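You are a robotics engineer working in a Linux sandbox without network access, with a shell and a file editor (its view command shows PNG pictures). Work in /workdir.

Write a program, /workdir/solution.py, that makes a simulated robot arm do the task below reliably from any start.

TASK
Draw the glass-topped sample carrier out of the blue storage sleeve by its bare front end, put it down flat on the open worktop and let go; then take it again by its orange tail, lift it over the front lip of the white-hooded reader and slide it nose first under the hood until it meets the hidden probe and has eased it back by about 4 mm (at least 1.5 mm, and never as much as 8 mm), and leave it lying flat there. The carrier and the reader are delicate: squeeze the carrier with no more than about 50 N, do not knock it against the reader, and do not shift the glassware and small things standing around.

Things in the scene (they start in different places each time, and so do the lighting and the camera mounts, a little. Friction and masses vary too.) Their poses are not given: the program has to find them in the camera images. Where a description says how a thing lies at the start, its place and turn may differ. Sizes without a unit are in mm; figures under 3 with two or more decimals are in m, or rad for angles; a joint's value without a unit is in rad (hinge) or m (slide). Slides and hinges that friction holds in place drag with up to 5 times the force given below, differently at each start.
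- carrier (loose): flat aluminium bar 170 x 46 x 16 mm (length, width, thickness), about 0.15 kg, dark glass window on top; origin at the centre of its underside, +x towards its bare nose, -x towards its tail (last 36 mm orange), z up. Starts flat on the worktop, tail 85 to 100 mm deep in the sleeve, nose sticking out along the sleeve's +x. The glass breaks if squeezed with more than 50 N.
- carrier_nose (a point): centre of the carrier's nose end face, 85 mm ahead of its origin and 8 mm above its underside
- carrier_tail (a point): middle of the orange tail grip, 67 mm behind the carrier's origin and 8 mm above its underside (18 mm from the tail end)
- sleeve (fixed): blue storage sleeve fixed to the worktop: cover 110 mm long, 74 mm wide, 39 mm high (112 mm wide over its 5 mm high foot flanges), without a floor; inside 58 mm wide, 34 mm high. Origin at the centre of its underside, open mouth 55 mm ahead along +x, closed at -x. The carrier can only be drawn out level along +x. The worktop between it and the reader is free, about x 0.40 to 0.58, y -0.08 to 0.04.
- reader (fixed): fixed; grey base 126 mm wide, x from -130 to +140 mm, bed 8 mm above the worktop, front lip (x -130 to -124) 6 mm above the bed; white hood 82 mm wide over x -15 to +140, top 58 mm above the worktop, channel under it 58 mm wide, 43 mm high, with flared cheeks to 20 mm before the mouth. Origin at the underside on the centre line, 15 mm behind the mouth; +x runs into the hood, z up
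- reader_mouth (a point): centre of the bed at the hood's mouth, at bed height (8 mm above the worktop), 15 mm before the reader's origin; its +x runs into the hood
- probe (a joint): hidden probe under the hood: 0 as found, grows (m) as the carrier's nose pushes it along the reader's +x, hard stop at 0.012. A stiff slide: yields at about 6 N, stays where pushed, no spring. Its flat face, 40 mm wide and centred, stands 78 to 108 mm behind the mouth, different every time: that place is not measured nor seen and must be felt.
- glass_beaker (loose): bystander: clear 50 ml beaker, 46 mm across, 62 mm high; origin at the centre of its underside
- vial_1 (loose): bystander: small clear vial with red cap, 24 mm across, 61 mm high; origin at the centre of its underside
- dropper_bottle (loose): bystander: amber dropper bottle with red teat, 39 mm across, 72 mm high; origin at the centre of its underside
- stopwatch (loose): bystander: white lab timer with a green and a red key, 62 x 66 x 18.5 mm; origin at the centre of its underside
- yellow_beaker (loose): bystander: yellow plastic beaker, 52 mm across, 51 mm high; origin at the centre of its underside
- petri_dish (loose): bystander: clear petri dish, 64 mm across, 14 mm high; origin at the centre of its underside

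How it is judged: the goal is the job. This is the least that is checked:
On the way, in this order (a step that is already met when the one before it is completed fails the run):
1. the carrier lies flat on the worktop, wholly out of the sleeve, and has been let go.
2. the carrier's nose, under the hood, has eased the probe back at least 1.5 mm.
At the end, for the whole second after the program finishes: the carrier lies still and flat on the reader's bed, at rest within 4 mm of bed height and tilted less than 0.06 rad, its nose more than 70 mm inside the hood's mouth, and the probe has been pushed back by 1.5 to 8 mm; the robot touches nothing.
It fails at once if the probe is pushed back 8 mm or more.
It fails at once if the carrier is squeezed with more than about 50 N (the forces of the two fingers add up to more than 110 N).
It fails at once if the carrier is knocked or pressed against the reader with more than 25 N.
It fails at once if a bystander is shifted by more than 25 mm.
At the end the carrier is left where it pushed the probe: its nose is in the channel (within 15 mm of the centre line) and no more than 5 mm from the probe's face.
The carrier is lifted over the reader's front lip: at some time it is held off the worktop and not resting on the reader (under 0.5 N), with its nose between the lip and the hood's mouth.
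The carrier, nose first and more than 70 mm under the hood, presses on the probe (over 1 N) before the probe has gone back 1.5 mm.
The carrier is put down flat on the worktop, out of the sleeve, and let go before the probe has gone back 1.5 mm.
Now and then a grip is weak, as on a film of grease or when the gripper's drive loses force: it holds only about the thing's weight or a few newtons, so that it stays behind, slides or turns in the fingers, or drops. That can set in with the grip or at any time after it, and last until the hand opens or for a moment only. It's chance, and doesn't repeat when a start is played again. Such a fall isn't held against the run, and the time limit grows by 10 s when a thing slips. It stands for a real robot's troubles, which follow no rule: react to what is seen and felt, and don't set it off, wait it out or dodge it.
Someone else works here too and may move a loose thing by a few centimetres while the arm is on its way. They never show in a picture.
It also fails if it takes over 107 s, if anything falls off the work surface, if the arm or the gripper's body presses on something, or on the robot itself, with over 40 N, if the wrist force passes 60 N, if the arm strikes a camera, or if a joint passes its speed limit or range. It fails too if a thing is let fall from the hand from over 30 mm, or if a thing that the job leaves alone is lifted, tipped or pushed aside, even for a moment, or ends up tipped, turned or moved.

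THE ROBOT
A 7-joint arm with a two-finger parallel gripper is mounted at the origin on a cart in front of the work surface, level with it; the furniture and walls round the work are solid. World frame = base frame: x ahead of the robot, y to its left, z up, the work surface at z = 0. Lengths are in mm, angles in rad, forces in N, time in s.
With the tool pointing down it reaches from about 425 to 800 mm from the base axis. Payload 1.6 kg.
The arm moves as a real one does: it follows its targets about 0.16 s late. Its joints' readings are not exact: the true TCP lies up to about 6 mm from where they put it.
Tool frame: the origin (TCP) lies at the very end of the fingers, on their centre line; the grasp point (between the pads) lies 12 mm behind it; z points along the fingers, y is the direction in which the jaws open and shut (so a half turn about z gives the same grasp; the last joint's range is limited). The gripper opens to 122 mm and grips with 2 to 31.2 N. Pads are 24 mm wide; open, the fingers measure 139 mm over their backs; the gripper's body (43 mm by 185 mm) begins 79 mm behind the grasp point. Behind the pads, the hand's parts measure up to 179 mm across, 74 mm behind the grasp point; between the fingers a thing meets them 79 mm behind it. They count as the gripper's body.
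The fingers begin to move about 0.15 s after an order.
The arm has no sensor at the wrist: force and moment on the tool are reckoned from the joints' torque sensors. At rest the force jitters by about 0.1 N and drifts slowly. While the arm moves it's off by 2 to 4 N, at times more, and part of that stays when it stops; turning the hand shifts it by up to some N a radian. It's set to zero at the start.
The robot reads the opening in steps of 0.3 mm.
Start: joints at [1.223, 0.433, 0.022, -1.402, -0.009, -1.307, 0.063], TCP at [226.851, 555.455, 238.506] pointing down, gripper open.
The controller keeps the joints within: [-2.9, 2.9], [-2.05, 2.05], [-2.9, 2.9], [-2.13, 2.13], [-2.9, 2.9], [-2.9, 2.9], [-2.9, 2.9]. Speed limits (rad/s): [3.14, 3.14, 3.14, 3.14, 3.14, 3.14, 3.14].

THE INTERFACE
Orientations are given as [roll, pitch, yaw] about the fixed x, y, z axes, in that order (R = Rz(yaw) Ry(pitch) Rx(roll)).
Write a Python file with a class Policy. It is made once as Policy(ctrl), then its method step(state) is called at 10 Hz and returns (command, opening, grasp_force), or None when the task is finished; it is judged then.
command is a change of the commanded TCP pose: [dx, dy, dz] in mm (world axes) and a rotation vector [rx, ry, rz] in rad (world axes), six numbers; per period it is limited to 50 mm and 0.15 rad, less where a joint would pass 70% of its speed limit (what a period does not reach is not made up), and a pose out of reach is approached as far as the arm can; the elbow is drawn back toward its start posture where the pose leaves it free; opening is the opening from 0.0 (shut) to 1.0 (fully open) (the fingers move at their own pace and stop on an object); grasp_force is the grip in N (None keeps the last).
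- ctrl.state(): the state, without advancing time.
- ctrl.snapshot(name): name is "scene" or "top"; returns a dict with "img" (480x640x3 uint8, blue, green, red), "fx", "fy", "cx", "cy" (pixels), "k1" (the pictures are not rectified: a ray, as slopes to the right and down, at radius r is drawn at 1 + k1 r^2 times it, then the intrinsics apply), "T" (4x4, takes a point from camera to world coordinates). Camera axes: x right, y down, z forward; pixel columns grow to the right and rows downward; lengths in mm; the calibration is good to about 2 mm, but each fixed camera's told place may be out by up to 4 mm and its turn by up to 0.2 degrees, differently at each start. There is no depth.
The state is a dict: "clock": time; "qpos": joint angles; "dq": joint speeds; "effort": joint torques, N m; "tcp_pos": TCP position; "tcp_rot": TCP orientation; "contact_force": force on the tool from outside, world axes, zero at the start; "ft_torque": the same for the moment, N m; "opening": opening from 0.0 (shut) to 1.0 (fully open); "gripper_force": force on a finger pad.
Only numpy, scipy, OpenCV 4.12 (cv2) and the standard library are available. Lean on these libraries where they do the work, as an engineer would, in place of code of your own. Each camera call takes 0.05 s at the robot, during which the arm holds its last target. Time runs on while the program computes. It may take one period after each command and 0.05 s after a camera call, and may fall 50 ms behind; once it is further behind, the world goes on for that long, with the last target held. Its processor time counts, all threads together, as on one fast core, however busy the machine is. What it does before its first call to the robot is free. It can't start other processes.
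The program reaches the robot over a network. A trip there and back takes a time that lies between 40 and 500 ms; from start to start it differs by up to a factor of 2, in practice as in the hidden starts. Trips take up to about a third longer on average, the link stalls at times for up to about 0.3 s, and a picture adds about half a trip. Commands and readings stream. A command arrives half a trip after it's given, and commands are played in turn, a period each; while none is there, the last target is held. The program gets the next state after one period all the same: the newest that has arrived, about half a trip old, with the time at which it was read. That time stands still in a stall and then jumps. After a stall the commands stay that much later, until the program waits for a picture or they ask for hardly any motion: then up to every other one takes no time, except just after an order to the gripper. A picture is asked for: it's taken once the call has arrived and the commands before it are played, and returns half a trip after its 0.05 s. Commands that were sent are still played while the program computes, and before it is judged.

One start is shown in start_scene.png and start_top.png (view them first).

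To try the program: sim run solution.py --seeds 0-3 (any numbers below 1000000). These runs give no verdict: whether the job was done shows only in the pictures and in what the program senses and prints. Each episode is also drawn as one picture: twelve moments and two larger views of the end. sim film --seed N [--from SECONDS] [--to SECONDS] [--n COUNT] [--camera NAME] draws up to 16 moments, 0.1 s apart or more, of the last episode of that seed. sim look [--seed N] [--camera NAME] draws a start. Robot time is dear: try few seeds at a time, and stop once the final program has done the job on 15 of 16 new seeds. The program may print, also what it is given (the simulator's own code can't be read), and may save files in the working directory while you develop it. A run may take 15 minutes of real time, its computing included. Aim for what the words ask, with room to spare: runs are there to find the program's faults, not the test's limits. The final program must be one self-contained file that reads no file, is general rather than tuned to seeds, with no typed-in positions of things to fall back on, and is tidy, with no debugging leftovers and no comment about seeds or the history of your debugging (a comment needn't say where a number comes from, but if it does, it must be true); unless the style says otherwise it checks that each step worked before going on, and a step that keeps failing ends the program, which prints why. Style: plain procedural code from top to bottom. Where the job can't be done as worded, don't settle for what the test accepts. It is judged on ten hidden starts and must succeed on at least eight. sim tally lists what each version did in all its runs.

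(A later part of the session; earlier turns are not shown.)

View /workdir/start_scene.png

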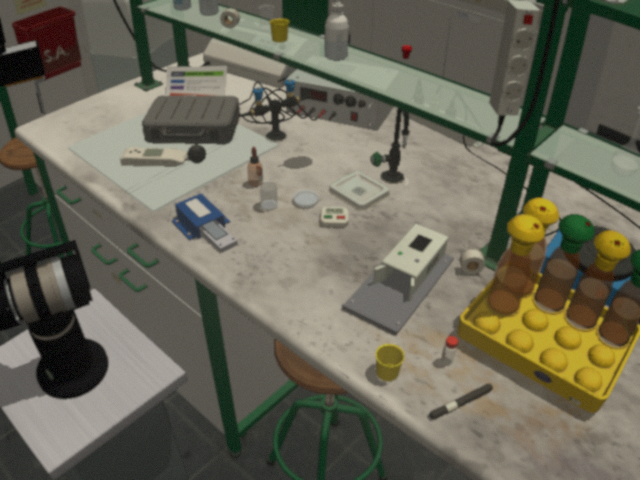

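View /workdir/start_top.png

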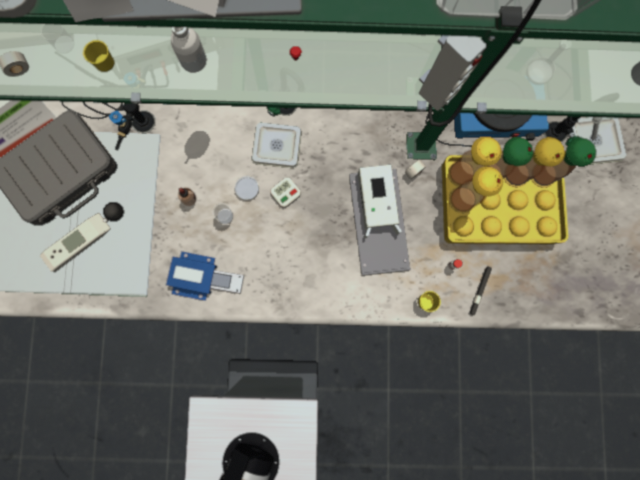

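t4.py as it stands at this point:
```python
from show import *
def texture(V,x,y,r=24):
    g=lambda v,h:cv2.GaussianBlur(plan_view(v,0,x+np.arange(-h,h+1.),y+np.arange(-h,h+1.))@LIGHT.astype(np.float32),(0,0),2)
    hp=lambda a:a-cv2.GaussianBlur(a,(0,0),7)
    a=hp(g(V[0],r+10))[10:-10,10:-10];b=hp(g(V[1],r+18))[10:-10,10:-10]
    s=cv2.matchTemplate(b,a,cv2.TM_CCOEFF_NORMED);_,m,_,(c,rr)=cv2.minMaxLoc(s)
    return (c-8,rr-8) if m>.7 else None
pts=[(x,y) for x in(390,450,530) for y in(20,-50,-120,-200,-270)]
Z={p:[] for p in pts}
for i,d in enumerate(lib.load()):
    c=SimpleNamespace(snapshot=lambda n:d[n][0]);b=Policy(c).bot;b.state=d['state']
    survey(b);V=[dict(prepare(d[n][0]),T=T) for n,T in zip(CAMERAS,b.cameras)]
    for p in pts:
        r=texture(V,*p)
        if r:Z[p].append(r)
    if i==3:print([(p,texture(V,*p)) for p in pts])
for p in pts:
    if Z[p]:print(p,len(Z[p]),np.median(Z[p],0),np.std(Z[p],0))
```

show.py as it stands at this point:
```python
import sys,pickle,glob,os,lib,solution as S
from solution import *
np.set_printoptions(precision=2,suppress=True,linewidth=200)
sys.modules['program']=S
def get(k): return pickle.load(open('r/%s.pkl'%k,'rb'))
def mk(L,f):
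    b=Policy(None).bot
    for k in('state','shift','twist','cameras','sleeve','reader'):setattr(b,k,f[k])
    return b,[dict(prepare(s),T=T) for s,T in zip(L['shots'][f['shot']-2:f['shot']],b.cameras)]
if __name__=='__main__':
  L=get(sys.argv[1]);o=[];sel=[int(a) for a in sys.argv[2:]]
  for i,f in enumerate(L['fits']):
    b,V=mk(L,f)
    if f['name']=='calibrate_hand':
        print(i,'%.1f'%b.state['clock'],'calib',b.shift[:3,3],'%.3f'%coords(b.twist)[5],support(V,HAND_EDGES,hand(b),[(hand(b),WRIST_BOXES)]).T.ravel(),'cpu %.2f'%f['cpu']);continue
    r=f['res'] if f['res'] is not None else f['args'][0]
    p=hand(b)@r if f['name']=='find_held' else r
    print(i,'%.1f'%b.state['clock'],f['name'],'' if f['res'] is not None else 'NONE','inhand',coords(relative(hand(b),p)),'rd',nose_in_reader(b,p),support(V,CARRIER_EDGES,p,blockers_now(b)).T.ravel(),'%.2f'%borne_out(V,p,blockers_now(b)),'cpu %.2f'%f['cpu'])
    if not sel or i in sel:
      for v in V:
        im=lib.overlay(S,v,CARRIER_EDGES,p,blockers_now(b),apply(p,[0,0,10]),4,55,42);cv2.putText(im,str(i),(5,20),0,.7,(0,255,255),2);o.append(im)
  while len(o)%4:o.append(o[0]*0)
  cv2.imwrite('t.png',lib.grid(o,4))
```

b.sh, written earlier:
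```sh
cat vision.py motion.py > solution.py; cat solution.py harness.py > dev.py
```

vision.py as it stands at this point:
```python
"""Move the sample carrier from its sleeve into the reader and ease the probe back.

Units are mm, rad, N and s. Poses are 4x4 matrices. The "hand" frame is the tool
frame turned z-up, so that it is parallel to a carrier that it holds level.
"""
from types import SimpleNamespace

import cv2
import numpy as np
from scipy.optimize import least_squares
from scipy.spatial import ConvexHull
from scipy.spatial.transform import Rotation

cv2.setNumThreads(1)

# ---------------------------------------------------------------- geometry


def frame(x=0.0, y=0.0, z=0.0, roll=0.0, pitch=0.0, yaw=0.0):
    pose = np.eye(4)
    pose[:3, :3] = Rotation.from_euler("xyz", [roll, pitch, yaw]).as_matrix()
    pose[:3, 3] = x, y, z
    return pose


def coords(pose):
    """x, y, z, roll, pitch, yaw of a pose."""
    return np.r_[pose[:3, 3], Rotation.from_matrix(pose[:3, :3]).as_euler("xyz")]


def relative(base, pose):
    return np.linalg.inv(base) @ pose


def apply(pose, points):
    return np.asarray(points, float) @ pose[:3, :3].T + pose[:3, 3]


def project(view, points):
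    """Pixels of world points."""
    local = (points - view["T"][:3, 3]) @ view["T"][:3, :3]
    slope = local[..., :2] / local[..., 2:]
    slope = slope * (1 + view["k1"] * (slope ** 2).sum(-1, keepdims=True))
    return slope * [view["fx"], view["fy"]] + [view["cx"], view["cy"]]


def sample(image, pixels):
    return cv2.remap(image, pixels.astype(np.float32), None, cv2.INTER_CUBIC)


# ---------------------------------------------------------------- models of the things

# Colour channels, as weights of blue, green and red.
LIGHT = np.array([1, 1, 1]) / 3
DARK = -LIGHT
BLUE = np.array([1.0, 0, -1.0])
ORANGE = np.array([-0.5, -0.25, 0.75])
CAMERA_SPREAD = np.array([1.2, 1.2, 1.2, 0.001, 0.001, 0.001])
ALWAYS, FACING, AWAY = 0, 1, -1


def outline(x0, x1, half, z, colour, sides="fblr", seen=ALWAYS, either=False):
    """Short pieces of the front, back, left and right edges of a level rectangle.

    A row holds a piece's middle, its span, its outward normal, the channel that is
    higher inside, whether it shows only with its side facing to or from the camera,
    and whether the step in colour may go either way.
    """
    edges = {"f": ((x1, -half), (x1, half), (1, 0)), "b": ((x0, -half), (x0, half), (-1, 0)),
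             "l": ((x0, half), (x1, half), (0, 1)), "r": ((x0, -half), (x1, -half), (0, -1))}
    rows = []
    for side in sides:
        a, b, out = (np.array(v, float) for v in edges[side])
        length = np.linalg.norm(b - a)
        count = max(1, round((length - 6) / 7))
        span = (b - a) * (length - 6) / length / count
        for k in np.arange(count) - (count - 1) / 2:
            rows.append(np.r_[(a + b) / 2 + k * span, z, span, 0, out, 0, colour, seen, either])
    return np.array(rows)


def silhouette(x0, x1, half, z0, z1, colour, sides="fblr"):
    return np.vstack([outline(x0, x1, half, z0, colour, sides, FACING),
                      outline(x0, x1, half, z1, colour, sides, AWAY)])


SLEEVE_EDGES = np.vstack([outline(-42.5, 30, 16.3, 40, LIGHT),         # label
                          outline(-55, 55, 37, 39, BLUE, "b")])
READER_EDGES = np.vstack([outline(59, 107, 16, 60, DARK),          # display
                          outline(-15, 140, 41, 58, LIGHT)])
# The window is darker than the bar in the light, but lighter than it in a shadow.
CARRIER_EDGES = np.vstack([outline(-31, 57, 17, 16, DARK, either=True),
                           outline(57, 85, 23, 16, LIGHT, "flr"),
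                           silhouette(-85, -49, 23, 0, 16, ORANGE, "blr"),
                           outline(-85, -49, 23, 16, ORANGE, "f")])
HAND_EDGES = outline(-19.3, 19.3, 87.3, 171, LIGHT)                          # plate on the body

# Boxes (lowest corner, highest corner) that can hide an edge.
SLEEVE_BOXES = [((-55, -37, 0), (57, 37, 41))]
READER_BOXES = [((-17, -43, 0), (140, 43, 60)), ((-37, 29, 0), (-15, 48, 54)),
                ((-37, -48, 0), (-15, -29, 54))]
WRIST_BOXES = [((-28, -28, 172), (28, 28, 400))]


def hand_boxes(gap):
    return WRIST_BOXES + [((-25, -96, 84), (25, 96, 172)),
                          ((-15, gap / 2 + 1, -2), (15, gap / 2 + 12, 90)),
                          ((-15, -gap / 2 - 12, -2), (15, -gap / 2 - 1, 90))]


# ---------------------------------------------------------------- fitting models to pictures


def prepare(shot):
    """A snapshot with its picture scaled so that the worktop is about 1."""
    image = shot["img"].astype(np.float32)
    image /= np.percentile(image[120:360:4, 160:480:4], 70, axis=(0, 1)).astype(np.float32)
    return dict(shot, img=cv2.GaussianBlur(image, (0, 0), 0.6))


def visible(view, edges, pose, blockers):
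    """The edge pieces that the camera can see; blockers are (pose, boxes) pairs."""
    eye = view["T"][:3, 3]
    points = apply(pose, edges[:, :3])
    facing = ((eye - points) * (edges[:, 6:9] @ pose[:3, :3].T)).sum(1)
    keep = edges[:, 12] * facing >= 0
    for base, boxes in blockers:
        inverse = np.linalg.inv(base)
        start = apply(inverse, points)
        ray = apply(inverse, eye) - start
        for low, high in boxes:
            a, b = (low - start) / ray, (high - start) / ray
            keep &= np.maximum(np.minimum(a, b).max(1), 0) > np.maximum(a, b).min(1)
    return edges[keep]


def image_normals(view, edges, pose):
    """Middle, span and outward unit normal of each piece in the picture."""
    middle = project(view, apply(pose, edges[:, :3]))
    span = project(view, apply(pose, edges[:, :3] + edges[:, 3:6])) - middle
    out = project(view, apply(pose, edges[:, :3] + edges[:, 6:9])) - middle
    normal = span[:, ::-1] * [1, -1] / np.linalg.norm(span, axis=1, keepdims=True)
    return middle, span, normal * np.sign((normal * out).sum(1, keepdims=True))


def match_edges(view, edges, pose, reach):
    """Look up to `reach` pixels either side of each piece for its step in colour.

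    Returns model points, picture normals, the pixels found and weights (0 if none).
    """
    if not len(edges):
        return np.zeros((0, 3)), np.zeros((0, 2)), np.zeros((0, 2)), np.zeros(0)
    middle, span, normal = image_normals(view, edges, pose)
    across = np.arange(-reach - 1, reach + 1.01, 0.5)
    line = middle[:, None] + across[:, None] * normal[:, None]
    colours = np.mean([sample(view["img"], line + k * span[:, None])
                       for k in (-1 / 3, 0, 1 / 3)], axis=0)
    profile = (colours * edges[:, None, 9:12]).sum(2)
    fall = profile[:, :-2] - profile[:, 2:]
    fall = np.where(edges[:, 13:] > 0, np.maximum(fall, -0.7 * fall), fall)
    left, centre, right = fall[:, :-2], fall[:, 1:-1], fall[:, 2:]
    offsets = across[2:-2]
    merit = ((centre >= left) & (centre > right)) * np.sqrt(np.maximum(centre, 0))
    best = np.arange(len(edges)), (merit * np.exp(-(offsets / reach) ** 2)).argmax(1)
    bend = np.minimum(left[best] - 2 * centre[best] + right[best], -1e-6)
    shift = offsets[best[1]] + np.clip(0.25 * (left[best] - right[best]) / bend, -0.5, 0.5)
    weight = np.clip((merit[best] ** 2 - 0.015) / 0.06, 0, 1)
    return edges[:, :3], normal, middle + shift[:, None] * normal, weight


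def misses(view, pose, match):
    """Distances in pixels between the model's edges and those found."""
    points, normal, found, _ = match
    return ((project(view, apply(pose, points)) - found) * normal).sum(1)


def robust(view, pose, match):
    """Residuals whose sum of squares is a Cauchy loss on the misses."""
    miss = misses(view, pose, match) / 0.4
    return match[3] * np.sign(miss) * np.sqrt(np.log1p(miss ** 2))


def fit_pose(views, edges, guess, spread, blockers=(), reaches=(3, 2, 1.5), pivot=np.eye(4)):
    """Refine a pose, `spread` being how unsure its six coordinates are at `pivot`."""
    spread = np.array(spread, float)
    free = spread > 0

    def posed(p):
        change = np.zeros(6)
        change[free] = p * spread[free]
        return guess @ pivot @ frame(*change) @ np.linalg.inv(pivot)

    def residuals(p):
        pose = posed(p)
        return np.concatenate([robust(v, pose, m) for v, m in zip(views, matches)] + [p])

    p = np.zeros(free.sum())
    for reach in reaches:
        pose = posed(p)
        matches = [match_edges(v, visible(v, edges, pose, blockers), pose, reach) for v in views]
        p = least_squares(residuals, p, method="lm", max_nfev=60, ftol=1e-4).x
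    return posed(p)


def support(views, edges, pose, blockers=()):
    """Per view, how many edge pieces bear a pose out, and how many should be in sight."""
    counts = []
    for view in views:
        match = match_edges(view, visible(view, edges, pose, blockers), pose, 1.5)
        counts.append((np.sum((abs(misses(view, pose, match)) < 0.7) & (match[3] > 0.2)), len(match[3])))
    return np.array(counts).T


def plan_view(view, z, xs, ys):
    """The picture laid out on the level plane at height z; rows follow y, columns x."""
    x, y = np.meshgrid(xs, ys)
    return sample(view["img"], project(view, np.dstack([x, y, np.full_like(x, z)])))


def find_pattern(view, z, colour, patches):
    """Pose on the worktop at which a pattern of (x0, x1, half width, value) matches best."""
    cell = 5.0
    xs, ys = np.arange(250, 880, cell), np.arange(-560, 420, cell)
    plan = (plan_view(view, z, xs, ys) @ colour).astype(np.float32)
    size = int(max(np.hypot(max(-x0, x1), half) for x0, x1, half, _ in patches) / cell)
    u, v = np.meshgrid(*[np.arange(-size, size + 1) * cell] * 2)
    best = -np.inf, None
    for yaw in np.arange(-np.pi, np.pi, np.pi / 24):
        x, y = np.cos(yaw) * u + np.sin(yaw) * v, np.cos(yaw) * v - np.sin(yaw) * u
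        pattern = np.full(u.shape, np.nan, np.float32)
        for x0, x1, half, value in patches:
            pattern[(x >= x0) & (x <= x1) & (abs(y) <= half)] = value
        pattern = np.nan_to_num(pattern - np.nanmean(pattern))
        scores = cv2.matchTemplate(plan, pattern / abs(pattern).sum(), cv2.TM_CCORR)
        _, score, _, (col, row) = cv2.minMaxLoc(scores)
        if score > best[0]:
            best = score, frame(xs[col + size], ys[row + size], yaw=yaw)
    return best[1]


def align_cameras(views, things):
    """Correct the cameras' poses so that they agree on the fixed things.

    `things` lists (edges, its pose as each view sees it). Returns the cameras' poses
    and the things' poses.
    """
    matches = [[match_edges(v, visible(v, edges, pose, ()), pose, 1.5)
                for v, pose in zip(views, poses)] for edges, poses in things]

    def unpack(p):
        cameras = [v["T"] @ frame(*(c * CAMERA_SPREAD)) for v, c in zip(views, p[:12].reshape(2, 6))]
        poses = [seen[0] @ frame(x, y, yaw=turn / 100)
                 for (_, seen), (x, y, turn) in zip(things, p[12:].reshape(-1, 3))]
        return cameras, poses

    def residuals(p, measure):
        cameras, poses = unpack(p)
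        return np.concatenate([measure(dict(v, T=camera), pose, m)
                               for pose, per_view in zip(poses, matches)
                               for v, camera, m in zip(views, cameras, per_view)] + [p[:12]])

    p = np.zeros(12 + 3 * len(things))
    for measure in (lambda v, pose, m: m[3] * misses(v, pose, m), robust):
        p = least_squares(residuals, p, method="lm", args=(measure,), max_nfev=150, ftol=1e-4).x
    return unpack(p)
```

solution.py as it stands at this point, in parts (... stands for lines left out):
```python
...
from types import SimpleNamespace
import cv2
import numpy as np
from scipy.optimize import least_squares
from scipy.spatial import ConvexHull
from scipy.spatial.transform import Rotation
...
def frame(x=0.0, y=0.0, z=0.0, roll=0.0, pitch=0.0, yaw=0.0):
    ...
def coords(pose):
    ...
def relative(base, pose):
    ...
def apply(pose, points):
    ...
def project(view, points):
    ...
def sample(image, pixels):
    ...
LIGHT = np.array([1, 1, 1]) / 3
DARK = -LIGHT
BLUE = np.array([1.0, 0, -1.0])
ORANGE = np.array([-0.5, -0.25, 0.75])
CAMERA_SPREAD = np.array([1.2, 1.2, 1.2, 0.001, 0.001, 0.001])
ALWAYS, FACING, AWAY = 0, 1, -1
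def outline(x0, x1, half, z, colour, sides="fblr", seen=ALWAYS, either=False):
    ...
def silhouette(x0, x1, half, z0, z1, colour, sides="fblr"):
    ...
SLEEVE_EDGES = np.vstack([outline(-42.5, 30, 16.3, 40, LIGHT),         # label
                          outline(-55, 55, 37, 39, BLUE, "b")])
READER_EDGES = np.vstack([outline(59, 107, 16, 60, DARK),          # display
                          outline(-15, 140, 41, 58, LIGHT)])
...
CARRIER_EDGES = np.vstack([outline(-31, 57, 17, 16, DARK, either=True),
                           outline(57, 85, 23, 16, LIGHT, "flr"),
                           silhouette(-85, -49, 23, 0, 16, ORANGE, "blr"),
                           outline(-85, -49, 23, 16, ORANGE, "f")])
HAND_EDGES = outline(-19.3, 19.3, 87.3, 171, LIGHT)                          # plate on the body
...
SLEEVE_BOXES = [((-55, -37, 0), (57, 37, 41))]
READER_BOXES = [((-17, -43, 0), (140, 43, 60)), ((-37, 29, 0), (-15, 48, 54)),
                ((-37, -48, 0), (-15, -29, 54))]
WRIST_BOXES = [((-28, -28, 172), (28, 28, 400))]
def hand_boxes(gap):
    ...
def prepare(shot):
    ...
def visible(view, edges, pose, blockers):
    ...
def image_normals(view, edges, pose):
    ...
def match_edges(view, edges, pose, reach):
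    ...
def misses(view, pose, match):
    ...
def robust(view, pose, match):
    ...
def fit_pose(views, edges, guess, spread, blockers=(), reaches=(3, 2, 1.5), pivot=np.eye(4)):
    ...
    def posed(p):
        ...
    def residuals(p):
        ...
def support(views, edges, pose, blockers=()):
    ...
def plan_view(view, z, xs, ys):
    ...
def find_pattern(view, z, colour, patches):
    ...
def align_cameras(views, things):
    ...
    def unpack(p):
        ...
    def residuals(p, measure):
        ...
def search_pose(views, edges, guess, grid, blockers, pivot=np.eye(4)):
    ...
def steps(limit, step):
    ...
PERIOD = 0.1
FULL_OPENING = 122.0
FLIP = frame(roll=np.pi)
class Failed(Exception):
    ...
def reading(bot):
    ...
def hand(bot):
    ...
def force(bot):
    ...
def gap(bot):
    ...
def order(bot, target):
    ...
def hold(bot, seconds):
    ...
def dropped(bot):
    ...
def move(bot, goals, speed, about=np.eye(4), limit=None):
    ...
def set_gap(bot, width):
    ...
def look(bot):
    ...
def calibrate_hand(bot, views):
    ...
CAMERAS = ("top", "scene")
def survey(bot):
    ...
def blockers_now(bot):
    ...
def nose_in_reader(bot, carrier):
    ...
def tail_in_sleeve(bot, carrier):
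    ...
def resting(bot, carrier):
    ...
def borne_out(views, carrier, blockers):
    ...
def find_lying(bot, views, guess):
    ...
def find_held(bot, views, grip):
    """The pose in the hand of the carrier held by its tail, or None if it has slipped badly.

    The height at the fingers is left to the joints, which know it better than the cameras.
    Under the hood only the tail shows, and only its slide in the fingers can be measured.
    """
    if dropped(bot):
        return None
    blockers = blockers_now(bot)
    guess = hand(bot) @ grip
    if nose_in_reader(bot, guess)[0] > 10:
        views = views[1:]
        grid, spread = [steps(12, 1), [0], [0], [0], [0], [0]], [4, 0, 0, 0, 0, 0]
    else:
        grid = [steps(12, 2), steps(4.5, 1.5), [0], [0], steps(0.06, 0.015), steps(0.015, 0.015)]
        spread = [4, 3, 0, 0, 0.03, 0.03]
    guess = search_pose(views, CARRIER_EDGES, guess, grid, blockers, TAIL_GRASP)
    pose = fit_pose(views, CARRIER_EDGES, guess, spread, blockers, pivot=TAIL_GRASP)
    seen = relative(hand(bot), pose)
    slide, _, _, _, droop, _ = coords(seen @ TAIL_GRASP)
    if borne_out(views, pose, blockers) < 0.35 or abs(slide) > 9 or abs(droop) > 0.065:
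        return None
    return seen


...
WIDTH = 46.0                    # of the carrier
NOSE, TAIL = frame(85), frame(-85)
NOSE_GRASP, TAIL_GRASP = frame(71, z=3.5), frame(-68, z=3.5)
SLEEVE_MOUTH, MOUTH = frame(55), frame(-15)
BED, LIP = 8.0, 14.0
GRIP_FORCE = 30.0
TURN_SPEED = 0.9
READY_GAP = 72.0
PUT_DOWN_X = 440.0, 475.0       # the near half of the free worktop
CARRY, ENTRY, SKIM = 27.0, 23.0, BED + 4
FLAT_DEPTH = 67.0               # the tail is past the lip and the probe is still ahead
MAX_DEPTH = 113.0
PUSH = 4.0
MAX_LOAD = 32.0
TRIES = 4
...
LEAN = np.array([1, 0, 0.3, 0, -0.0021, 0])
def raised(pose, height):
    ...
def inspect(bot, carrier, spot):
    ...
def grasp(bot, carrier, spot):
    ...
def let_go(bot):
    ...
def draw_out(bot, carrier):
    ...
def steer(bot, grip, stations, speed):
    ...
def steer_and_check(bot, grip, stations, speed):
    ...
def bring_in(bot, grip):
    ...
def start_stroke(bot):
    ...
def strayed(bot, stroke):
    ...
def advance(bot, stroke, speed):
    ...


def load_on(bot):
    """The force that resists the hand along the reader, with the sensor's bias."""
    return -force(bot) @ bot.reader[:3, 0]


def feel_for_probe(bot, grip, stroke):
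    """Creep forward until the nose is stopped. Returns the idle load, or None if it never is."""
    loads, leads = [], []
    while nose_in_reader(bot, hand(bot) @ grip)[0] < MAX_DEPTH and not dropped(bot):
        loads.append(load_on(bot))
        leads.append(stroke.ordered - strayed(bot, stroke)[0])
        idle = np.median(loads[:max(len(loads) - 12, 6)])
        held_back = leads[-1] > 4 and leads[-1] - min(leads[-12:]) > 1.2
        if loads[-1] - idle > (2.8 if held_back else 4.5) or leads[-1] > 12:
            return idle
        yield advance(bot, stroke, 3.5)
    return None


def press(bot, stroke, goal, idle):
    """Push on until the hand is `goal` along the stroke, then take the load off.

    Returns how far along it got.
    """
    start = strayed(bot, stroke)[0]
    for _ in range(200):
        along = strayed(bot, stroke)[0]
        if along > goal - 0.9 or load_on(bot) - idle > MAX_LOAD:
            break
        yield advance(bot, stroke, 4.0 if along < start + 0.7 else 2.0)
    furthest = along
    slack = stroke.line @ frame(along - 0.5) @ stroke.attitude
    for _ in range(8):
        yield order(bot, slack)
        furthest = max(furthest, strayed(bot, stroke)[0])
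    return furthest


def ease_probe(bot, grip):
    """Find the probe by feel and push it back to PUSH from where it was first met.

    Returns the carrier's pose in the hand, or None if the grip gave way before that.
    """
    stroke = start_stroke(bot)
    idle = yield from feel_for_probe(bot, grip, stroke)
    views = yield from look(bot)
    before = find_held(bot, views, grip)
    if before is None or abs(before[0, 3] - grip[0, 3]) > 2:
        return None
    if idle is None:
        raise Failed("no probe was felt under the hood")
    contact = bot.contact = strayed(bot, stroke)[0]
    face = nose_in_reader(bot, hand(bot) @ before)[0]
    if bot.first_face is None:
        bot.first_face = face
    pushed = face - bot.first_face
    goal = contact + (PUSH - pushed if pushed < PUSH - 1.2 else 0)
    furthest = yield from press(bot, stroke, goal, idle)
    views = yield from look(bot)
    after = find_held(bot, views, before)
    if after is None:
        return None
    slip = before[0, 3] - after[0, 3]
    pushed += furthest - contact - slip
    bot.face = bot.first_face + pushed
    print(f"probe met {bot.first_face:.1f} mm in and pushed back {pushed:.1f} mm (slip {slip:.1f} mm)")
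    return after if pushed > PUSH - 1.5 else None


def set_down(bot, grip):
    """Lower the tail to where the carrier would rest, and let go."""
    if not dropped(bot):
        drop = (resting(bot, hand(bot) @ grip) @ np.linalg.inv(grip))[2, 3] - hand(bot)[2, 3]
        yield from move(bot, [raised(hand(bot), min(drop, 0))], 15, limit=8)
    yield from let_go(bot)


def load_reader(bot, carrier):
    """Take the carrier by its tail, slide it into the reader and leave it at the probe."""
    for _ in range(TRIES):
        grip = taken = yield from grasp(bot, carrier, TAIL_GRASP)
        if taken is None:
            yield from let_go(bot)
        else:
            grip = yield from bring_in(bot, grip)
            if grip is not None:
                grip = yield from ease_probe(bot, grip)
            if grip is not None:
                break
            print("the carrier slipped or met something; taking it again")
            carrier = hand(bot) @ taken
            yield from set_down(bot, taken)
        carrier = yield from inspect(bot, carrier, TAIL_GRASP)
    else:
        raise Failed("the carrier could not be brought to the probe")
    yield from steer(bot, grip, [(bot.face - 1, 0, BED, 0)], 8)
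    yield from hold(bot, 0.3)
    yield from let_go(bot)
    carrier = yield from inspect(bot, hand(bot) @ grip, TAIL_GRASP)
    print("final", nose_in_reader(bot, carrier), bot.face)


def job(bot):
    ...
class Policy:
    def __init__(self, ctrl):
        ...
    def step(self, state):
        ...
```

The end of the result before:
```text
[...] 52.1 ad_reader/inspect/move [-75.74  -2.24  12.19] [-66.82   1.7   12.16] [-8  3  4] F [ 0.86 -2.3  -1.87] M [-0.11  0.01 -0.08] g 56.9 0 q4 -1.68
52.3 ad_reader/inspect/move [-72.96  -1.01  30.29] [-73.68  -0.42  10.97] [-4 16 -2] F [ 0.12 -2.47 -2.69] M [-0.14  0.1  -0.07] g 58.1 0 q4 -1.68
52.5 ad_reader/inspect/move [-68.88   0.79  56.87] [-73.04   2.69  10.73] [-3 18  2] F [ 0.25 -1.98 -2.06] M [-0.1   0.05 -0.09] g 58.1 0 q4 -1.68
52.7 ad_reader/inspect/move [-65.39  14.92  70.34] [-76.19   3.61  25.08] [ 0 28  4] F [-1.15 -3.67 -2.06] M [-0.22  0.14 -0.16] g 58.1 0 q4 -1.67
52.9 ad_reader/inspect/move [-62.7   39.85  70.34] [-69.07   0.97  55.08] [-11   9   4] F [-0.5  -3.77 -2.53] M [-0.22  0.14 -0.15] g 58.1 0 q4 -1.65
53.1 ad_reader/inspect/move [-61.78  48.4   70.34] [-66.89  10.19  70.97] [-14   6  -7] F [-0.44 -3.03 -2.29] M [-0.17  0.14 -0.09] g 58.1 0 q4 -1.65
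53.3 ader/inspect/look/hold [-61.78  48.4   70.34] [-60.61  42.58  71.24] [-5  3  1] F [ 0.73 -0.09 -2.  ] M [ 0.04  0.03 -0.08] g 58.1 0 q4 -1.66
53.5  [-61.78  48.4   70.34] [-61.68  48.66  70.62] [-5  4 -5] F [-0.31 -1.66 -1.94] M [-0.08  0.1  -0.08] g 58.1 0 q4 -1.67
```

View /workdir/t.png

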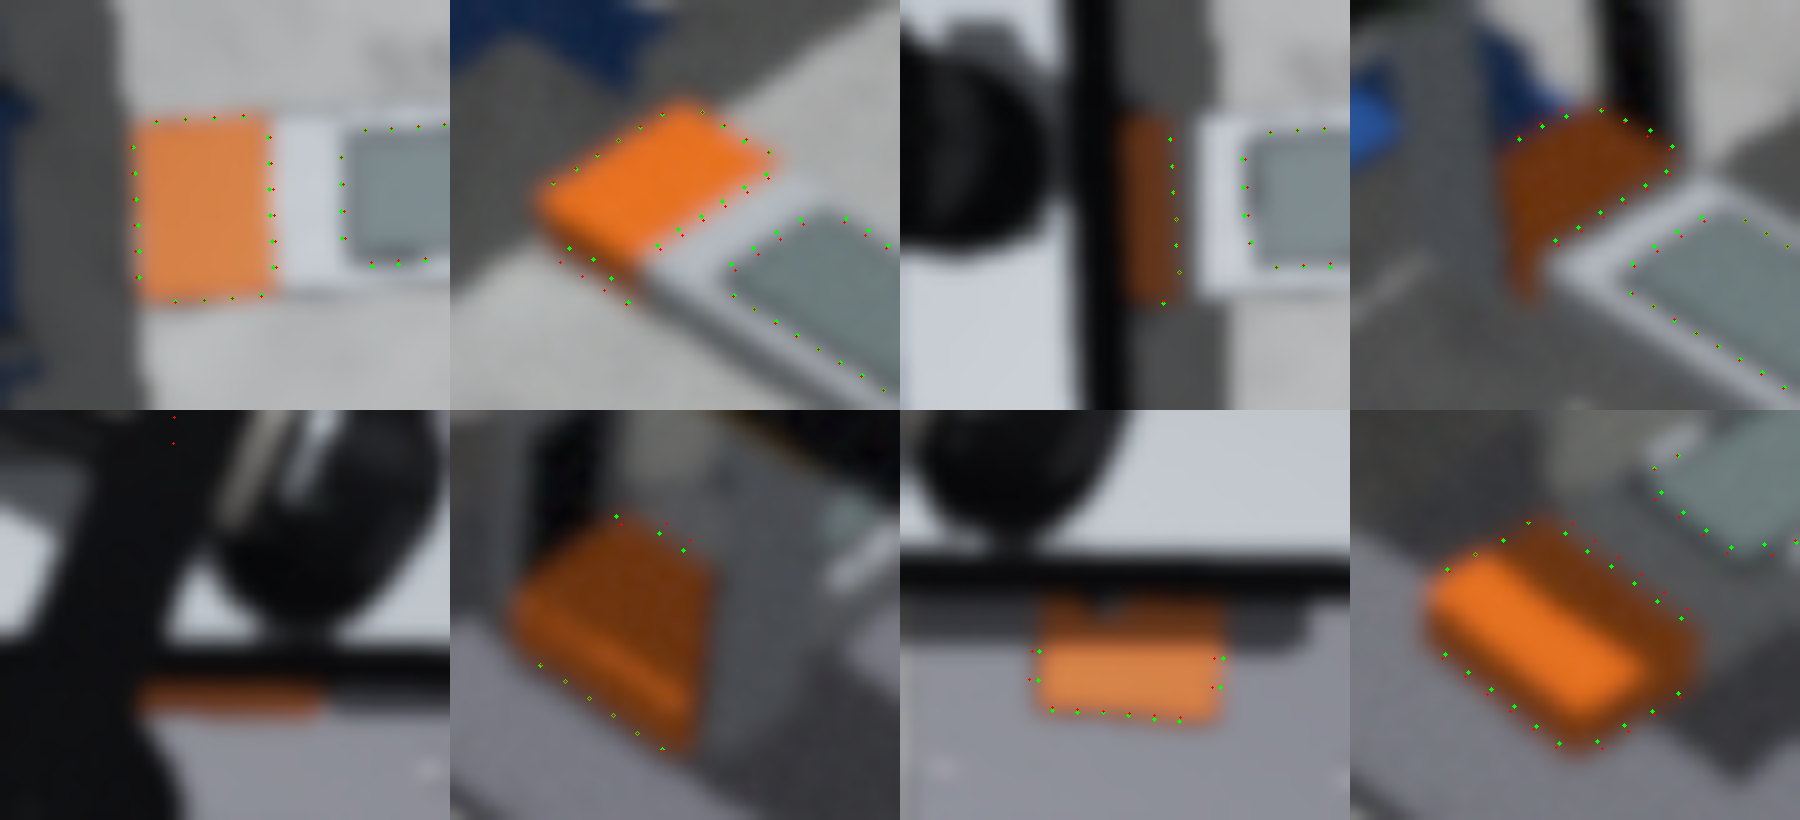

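```bash
cd /workdir; python3 - <<'E'
s=open('vision.py').read()
s=s.replace('16.3, 40, LIGHT','16.3, 41, LIGHT').replace('16, 60, DARK','16, 61, DARK').replace('outline(-15, 140, 41, 58, LIGHT)','outline(-14.7, 139.7, 40.7, 58.7, LIGHT)').replace('87.3, 171,','87.3, 170,')
s=s.replace('silhouette(-85, -49, 23, 0, 16, ORANGE','silhouette(-85, -49.5, 23, 1.5, 16, ORANGE').replace('outline(-85, -49, 23, 16, ORANGE','outline(-85, -49.5, 23, 16, ORANGE')
s=s.replace("match)) < 0.7)","match)) < 0.85)")
open('vision.py','w').write(s)
s=open('motion.py').read()
s=s.replace('''    slide, _, _, _, droop, _ = coords(seen @ TAIL_GRASP)
    if borne_out(views, pose, blockers) < 0.35 or abs(slide) > 9 or abs(droop) > 0.065:''','''    slide, _, _, _, droop, _ = coords(seen @ TAIL_GRASP)
    if borne_out(views, pose, blockers) < 0.35 or abs(slide) > 11 or abs(droop) > 0.065:''')
a=s.index('def feel_for_probe');b=s.index('def set_down')
s=s[:a]+'''def feel_for_probe(bot, grip, stroke):
    """Creep forward until the nose is stopped.

    Returns where on the stroke that was and the idle load, or None if it never is.
    """
    loads, leads = [], []
    while nose_in_reader(bot, hand(bot) @ grip)[0] < MAX_DEPTH and not dropped(bot):
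        along = strayed(bot, stroke)[0]
        loads.append(load_on(bot))
        leads.append(stroke.ordered - along)
        idle = np.median(loads[:max(len(loads) - 12, 6)])
        held_back = len(leads) > 12 and leads[-1] - min(leads[-8:]) > 0.7
        if loads[-1] - idle > (2.8 if held_back else 4.5) or leads[-1] > 10:
            stroke.ordered, stroke.clock = along + 0.5, None
            yield advance(bot, stroke, 0)
            return along, idle
        yield advance(bot, stroke, 3.5)
    return None


def press(bot, stroke, contact, goal, idle):
    """Push the hand from `contact` to `goal` on the stroke, then take the load off.

    Returns how far along it got.
    """
    dwell = 0
    for _ in range(200):
        along = strayed(bot, stroke)[0]
        if along > goal - 0.6 or load_on(bot) - idle > MAX_LOAD:
            break
        # A light probe gives way to the arm's own servo, so that gets its turn first.
        waiting = stroke.ordered >= goal and dwell < 8
        dwell += waiting
        yield advance(bot, stroke, 0 if waiting else 4.0 if along < contact + 0.7 else 2.0)
    # The servo goes on pressing until it is drawn well back.
    furthest = along
    for _ in range(30):
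        yield order(bot, stroke.line @ frame(furthest - 4) @ stroke.attitude)
        along = strayed(bot, stroke)[0]
        furthest = max(furthest, along)
        if load_on(bot) - idle < 2 and along < furthest - 0.2:
            break
    yield order(bot, stroke.line @ frame(furthest - 2) @ stroke.attitude)
    yield from hold(bot, 0.3)
    return furthest


def ease_probe(bot, grip):
    """Find the probe by feel and push it back to PUSH from where it was first met.

    Returns the carrier's pose in the hand, or None if the grip gave way before that.
    """
    stroke = start_stroke(bot)
    felt = yield from feel_for_probe(bot, grip, stroke)
    views = yield from look(bot)
    before = find_held(bot, views, grip)
    if before is None or (felt is None and grip[0, 3] - before[0, 3] > 1.5):
        return None
    if felt is None:
        raise Failed("no probe was felt under the hood")
    contact, idle = felt
    face = nose_in_reader(bot, hand(bot) @ before)[0] - min(strayed(bot, stroke)[0] - contact, 1.5)
    if bot.first_face is None:
        bot.first_face = face
    pushed = face - bot.first_face
    goal = contact + (PUSH - pushed if pushed < PUSH - 1.2 else 0)
    furthest = yield from press(bot, stroke, contact, goal, idle)
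    views = yield from look(bot)
    after = find_held(bot, views, before)
    if after is None:
        return None
    slip = before[0, 3] - after[0, 3]
    pushed += furthest - contact - slip
    bot.face = bot.first_face + pushed
    print(f"probe met {bot.first_face:.1f} mm in and pushed back {pushed:.1f} mm (slip {slip:.1f} mm)")
    return after if pushed > PUSH - 1.5 else None


'''+s[b:]
s=s.replace("(bot.face - 1, 0, BED, 0)","(bot.face - 1.5, 0, BED, 0)")
open('motion.py','w').write(s)
E
sh b.sh; python3 t4.py | tail -15 | head -9; sim run dev.py --seeds 0-3
```

```text
(390, 20) 38 [1. 1.] [0.91 1.07]
(390, -50) 40 [1. 2.] [0.49 0.48]
(390, -120) 38 [1.5 2. ] [0.5  0.59]
(390, -200) 38 [2. 2.] [0.63 0.86]
(390, -270) 40 [2. 2.] [0.7  0.61]
(450, 20) 27 [1. 2.] [0.83 2.11]
(450, -50) 39 [1. 2.] [0.5  0.51]
(450, -120) 39 [1. 2.] [0.54 0.62]
(450, -200) 39 [3. 2.] [1.65 2.78]
seed 0: ran (62.57 s, 0.95 s of it while the program computed)
  peaks (forces smoothed over 0.04 s; joint_speed as a share of its limit): {'wrist_N': 12.54, 'joint_speed': 0.36}
  printed:
    56.7 probe met 105.6 mm in and pushed back 3.5 mm (slip 0.2 mm)
    61.0 final [107.67   2.81   8.     0.     0.     0.01] 109.14393223993488
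    log 3574_1233
seed 1: ran (57.17 s, 1.91 s of it while the program computed)
  peaks (forces smoothed over 0.04 s; joint_speed as a share of its limit): {'wrist_N': 12.57, 'joint_speed': 0.33}
  printed:
    51.7 probe met 90.3 mm in and pushed back 4.3 mm (slip -0.1 mm)
    55.7 final [92.69  0.52  8.    0.    0.    0.01] 94.58642722875823
    log 3596_1348
seed 2: ran (56.2 s, 2.09 s of it while the program computed)
  peaks (forces smoothed over 0.04 s; joint_speed as a share of its limit): {'wrist_N': 12.48, 'joint_speed': 0.32}
  printed:
    50.6 probe met 93.1 mm in and pushed back 3.6 mm (slip 0.1 mm)
    54.8 final [95.7   4.26  8.    0.    0.    0.02] 96.71877787059998
    log 3441_1414
seed 3: ran (57.46 s, 0.85 s of it while the program computed)
  peaks (forces smoothed over 0.04 s; joint_speed as a share of its limit): {'wrist_N': 12.66, 'joint_speed': 0.33}
  printed:
    51.6 probe met 93.0 mm in and pushed back 3.4 mm (slip 0.6 mm)
    55.9 final [95.81  4.39  8.    0.    0.    0.02] 96.42526763784724
    log 3596_1419
seed 0 drawn, picture: /workdir/pics/film_49_0.png
seed 1 drawn, picture: /workdir/pics/film_49_1.png
seed 2 drawn, picture: /workdir/pics/film_49_2.png
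seed 3 drawn, picture: /workdir/pics/film_49_3.png
4 run
```

```bash
cd /workdir; cat > plot.py <<'E'
from show import *
o=[]
for k in sys.argv[1:]:
    L=get(k);R=L['fits'][0]['reader'];Ri=np.linalg.inv(R)
    A=L['log'];i0=[i for i,l in enumerate(A) if 'feel' in l['tag']]
    if not i0: continue
    i1=[i for i,l in enumerate(A) if 'press' in l['tag']] or i0
    A=A[max(i1[0]-30,0):i1[-1]+45] if i1 else A
    t=np.array([l['clock'] for l in A]);t-=t[0]
    H=np.array([coords(Ri@frame(*l['tcp_pos'],*l['tcp_rot'])@FLIP) for l in A]);T=np.array([coords(Ri@l['target']) for l in A]);F=np.array([l['contact_force']@R[:3,:3] for l in A])
    im=np.full((400,800,3),255,np.uint8)
    for v in range(-10,31,5):cv2.line(im,(0,290-v*10),(800,290-v*10),(220,220,220));cv2.putText(im,str(v),(0,290-v*10),0,.4,(0,0,0))
    x0=H[min(22,len(H)-1),0]
    for y,c in((H[:,0]-x0,(0,0,0)),(T[:,0]-x0,(150,150,150)),(F[0,0]-F[:,0],(0,0,255)),(F[:,2]-F[0,2],(255,0,255)),(H[:,1]-H[0,1],(0,160,0)),(H[:,2]-H[0,2],(255,0,0))):
        cv2.polylines(im,[np.c_[t*40,290-y*10].astype(np.int32)],False,c,1,cv2.LINE_AA)
    cv2.putText(im,k+' x blk, cmd grey, load red, Fz mag, y grn, z blu',(50,15),0,.5,(0,0,0));o.append(im)
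if len(o)%2:o.append(o[0]*0)
cv2.imwrite('p.png',lib.grid(o,2))
E
for k in 3574_1233 3596_1348 3441_1414 3596_1419; do python3 show.py $k; done; python3 plot.py 3574_1233 3596_1348 3441_1414 3596_1419
sed -i 's/16.3, 41, LIGHT/16.3, 39, LIGHT/; s/16, 61, DARK/16, 59, DARK/; s/40.7, 58.7, LIGHT/40.7, 57.3, LIGHT/; s/87.3, 170,/87.3, 169.6,/' vision.py; sh b.sh;  python3 t4.py | tail -15 | head -8
```

View /workdir/p.png

View /workdir/pics/film_49_0.png

```text
0 0.0 find_lying  inhand [-307.23 -403.62 -235.2     0.     -0.     -2.98] rd [-191.83  203.15    0.      0.      0.     -1.55] [29 30 28 30] 0.95 cpu 0.07
1 6.3 calib [-1.36  0.63  4.39] 0.008 [38 40 37 38] cpu 0.03
2 6.3 find_lying  inhand [ 15.68  17.15 -67.04   0.01  -0.     0.02] rd [-192.87  203.02    0.      0.      0.     -1.52] [17 30 24 30] 0.70 cpu 0.05
3 18.0 calib [-1.96  1.43  4.29] 0.014 [38 38 35 38] cpu 0.03
4 18.0 find_lying  inhand [112.73   7.98 -63.62   0.01  -0.    -0.01] rd [-184.19   89.95    0.      0.      0.     -1.51] [62 64 61 64] 0.92 cpu 0.08
5 24.1 find_held  inhand [68.79  0.31 -4.23  0.   -0.   -0.01] rd [-184.76   89.24   28.55   -0.     -0.     -1.52] [43 51 48 56] 0.86 cpu 0.09
6 28.4 find_held  inhand [71.7   3.99 -5.48  0.    0.02  0.  ] rd [-13.17   4.69  20.74  -0.01   0.02   0.01] [30 30 30 30] 1.00 cpu 0.04
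7 30.1 find_held  inhand [70.85  1.17 -3.99 -0.   -0.01 -0.01] rd [-14.23  -3.2   26.3   -0.01  -0.02  -0.01] [32 32 32 32] 1.00 cpu 0.06
8 35.5 find_held  inhand [71.58  1.16 -3.98 -0.   -0.01 -0.01] rd [68.09  0.35 12.85 -0.01  0.    0.  ] [0 0 6 6] 0.38 cpu 0.02
9 48.1 find_held  inhand [71.87  1.16 -3.98 -0.   -0.01 -0.01] rd [105.62  -0.13  10.59   0.     0.     0.  ] [6 6 7 7] 0.81 cpu 0.01
10 56.7 find_held  inhand [71.63  1.16 -3.98 -0.   -0.01 -0.01] rd [107.39   0.51  12.89  -0.01   0.     0.  ] [6 6 6 6] 0.75 cpu 0.01
11 61.0 calib [-1.61  2.76  4.85] 0.013 [27 40 30 31] cpu 0.03
12 61.0 find_lying  inhand [ 77.45 -43.9  -65.25   0.01  -0.     0.01] rd [107.67   2.81   8.     0.     0.     0.01] [ 6  6 22 25] 0.86 cpu 0.04
0 0.0 find_lying  inhand [-326.21 -371.98 -235.29    0.     -0.01   -2.53] rd [-99.31 379.99   0.     0.     0.    -1.31] [25 28 25 28] 0.89 cpu 0.04
1 5.7 calib [-4.12  1.48  2.56] 0.014 [35 35 30 33] cpu 0.03
2 5.7 find_lying  inhand [ 16.86 -17.19 -65.97   0.01  -0.    -0.01] rd [-99.22 380.05   0.     0.     0.    -1.31] [25 28 24 28] 0.88 cpu 0.05
3 17.4 calib [-5.14  2.09  2.7 ] 0.018 [35 36 25 34] cpu 0.02
4 17.4 find_lying  inhand [113.3   -4.28 -64.07   0.    -0.    -0.01] rd [-81.72 259.63   0.     0.     0.    -1.41] [62 64 55 64] 0.91 cpu 0.06
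5 23.4 find_held  inhand [67.87  1.06 -4.14  0.   -0.   -0.01] rd [-82.68 259.79  27.15  -0.01   0.    -1.42] [48 50 44 52] 0.90 cpu 0.14
6 26.1 find_held  inhand [67.83  1.71 -3.44  0.   -0.01 -0.02] rd [-64.95 109.37  28.82  -0.01  -0.01  -1.3 ] [44 44 47 50] 0.91 cpu 0.09
7 29.4 find_held  inhand [73.99  3.6  -2.92 -0.   -0.02 -0.  ] rd [-10.15   2.78  24.21  -0.01  -0.     0.01] [29 44  7  9] 0.68 cpu 0.06
8 34.4 find_held  inhand [75.09  3.6  -2.9  -0.   -0.02 -0.  ] rd [68.3   0.1  12.29 -0.01  0.    0.  ] [2 9 9 9] 0.61 cpu 0.01
9 42.8 find_held  inhand [75.21  3.6  -2.9  -0.   -0.02 -0.  ] rd [90.39 -0.9  11.25 -0.    0.    0.  ] [1 3 9 9] 0.62 cpu 0.01
10 51.7 find_held  inhand [75.27  3.6  -2.9  -0.   -0.02 -0.  ] rd [93.18  1.26 12.3  -0.01  0.    0.  ] [2 3 9 9] 0.69 cpu 0.01
11 55.7 calib [-2.45  5.2   3.14] 0.019 [26 33 31 35] cpu 0.03
12 55.7 find_lying  inhand [ 66.34 -46.47 -64.58   0.    -0.     0.01] rd [92.69  0.52  8.    0.    0.    0.01] [ 7  7 29 29] 1.00 cpu 0.07
0 0.0 find_lying  inhand [-324.41 -366.75 -235.33    0.     -0.     -2.97] rd [-201.87  243.2     0.      0.      0.     -1.59] [24 29 25 29] 0.86 cpu 0.06
1 6.3 calib [-2.18  3.18  2.95] 0.014 [40 41 29 38] cpu 0.04
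2 6.3 find_lying  inhand [-26.14  22.29 -66.9    0.01  -0.    -0.03] rd [-201.02  288.19    0.      0.      0.     -1.61] [12 16  8 16] 0.40 cpu 0.56
3 18.8 calib [-2.31  4.05  2.91] 0.018 [37 37 28 36] cpu 0.04
4 18.8 find_lying  inhand [159.41  -0.1  -63.     0.01  -0.    -0.03] rd [-149.23   86.29    0.      0.      0.     -1.36] [52 64 48 64] 0.78 cpu 0.10
5 25.2 find_held  inhand [67.26  2.62 -1.33  0.   -0.03 -0.03] rd [-149.82   86.84   31.27   -0.01   -0.03   -1.39] [25 47 33 54] 0.57 cpu 0.09
6 28.9 find_held  inhand [70.79  0.79 -2.38  0.   -0.01 -0.02] rd [-12.82  -1.45  19.92  -0.     0.02   0.01] [27 27 19 24] 0.81 cpu 0.05
7 34.1 find_held  inhand [72.79  0.74 -2.35  0.   -0.01 -0.02] rd [69.24  0.12 11.71 -0.01  0.    0.  ] [0 0 7 7] 0.44 cpu 0.01
8 42.8 find_held  inhand [72.9   0.74 -2.35  0.   -0.01 -0.02] rd [93.19  0.08 10.75  0.    0.    0.  ] [0 0 8 8] 0.50 cpu 0.01
9 50.6 find_held  inhand [72.76  0.74 -2.35  0.   -0.01 -0.02] rd [94.65  0.24 11.98 -0.01  0.    0.  ] [0 0 8 8] 0.50 cpu 0.02
10 54.8 calib [-1.23  5.91  3.06] 0.017 [26 40 24 32] cpu 0.04
11 54.8 find_lying  inhand [ 76.12 -42.92 -63.63   0.01  -0.     0.02] rd [95.7   4.26  8.    0.    0.    0.02] [ 6  6 26 27] 0.97 cpu 0.04
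0 0.0 find_lying  inhand [-303.74 -340.9  -235.51    0.     -0.     -2.73] rd [-168.49  327.6     0.      0.      0.     -1.51] [23 26 23 26] 0.88 cpu 0.06
1 5.3 calib [-2.96 -0.81  2.43] 0.018 [32 39 29 36] cpu 0.04
2 5.3 find_lying  inhand [ 16.76  -0.36 -66.42   0.01  -0.    -0.02] rd [-168.58  327.59    0.      0.      0.     -1.51] [23 26 23 26] 0.88 cpu 0.05
3 17.3 calib [-3.37 -0.01  2.63] 0.022 [29 37 27 35] cpu 0.03
4 17.3 find_lying  inhand [113.94  -0.88 -63.29   0.01  -0.    -0.03] rd [-148.34  202.65    0.      0.      0.     -1.47] [61 64 58 64] 0.93 cpu 0.08
5 23.3 find_held  inhand [68.27  0.22 -3.12 -0.   -0.   -0.01] rd [-148.86  202.15   27.09   -0.01   -0.     -1.47] [50 51 55 57] 0.97 cpu 0.09
6 25.7 find_held  inhand [68.1   0.76 -2.13  0.   -0.02 -0.01] rd [-64.65 110.44  27.89  -0.01  -0.01  -1.3 ] [44 44 47 50] 0.97 cpu 0.06
7 29.1 find_held  inhand [72.39  0.82 -1.69  0.   -0.02 -0.02] rd [-11.86  -0.66  23.22  -0.    -0.    -0.01] [31 36  9 15] 0.71 cpu 0.05
8 34.2 find_held  inhand [74.78  0.77 -1.63  0.   -0.02 -0.02] rd [69.53 -0.02 11.64 -0.01  0.    0.  ] [0 5 9 9] 0.56 cpu 0.01
9 42.7 find_held  inhand [75.08  0.76 -1.63  0.   -0.02 -0.02] rd [93.09 -0.07 11.02  0.    0.    0.  ] [0 2 8 9] 0.50 cpu 0.01
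10 51.6 find_held  inhand [74.5   0.77 -1.64  0.   -0.02 -0.02] rd [94.54  0.32 12.24 -0.01  0.    0.  ] [ 0  1  9 10] 0.56 cpu 0.01
11 55.9 calib [-1.03  2.77  3.28] 0.020 [27 38 32 34] cpu 0.04
12 55.9 find_lying  inhand [ 69.74 -42.14 -64.12   0.01  -0.     0.04] rd [95.81  4.39  8.    0.    0.    0.02] [ 6  7 25 28] 0.86 cpu 0.05
(390, 20) 38 [0. 0.] [0.94 1.12]
(390, -50) 40 [0. 1.] [0.49 0.53]
(390, -120) 38 [0. 1.] [0.57 0.59]
(390, -200) 38 [0. 1.] [0.63 0.59]
(390, -270) 40 [0. 1.] [0.74 0.67]
(450, 20) 29 [0. 0.] [1.69 2.5 ]
(450, -50) 39 [0. 1.] [0.48 0.53]
(450, -120) 39 [0. 1.] [0.47 0.61]
```

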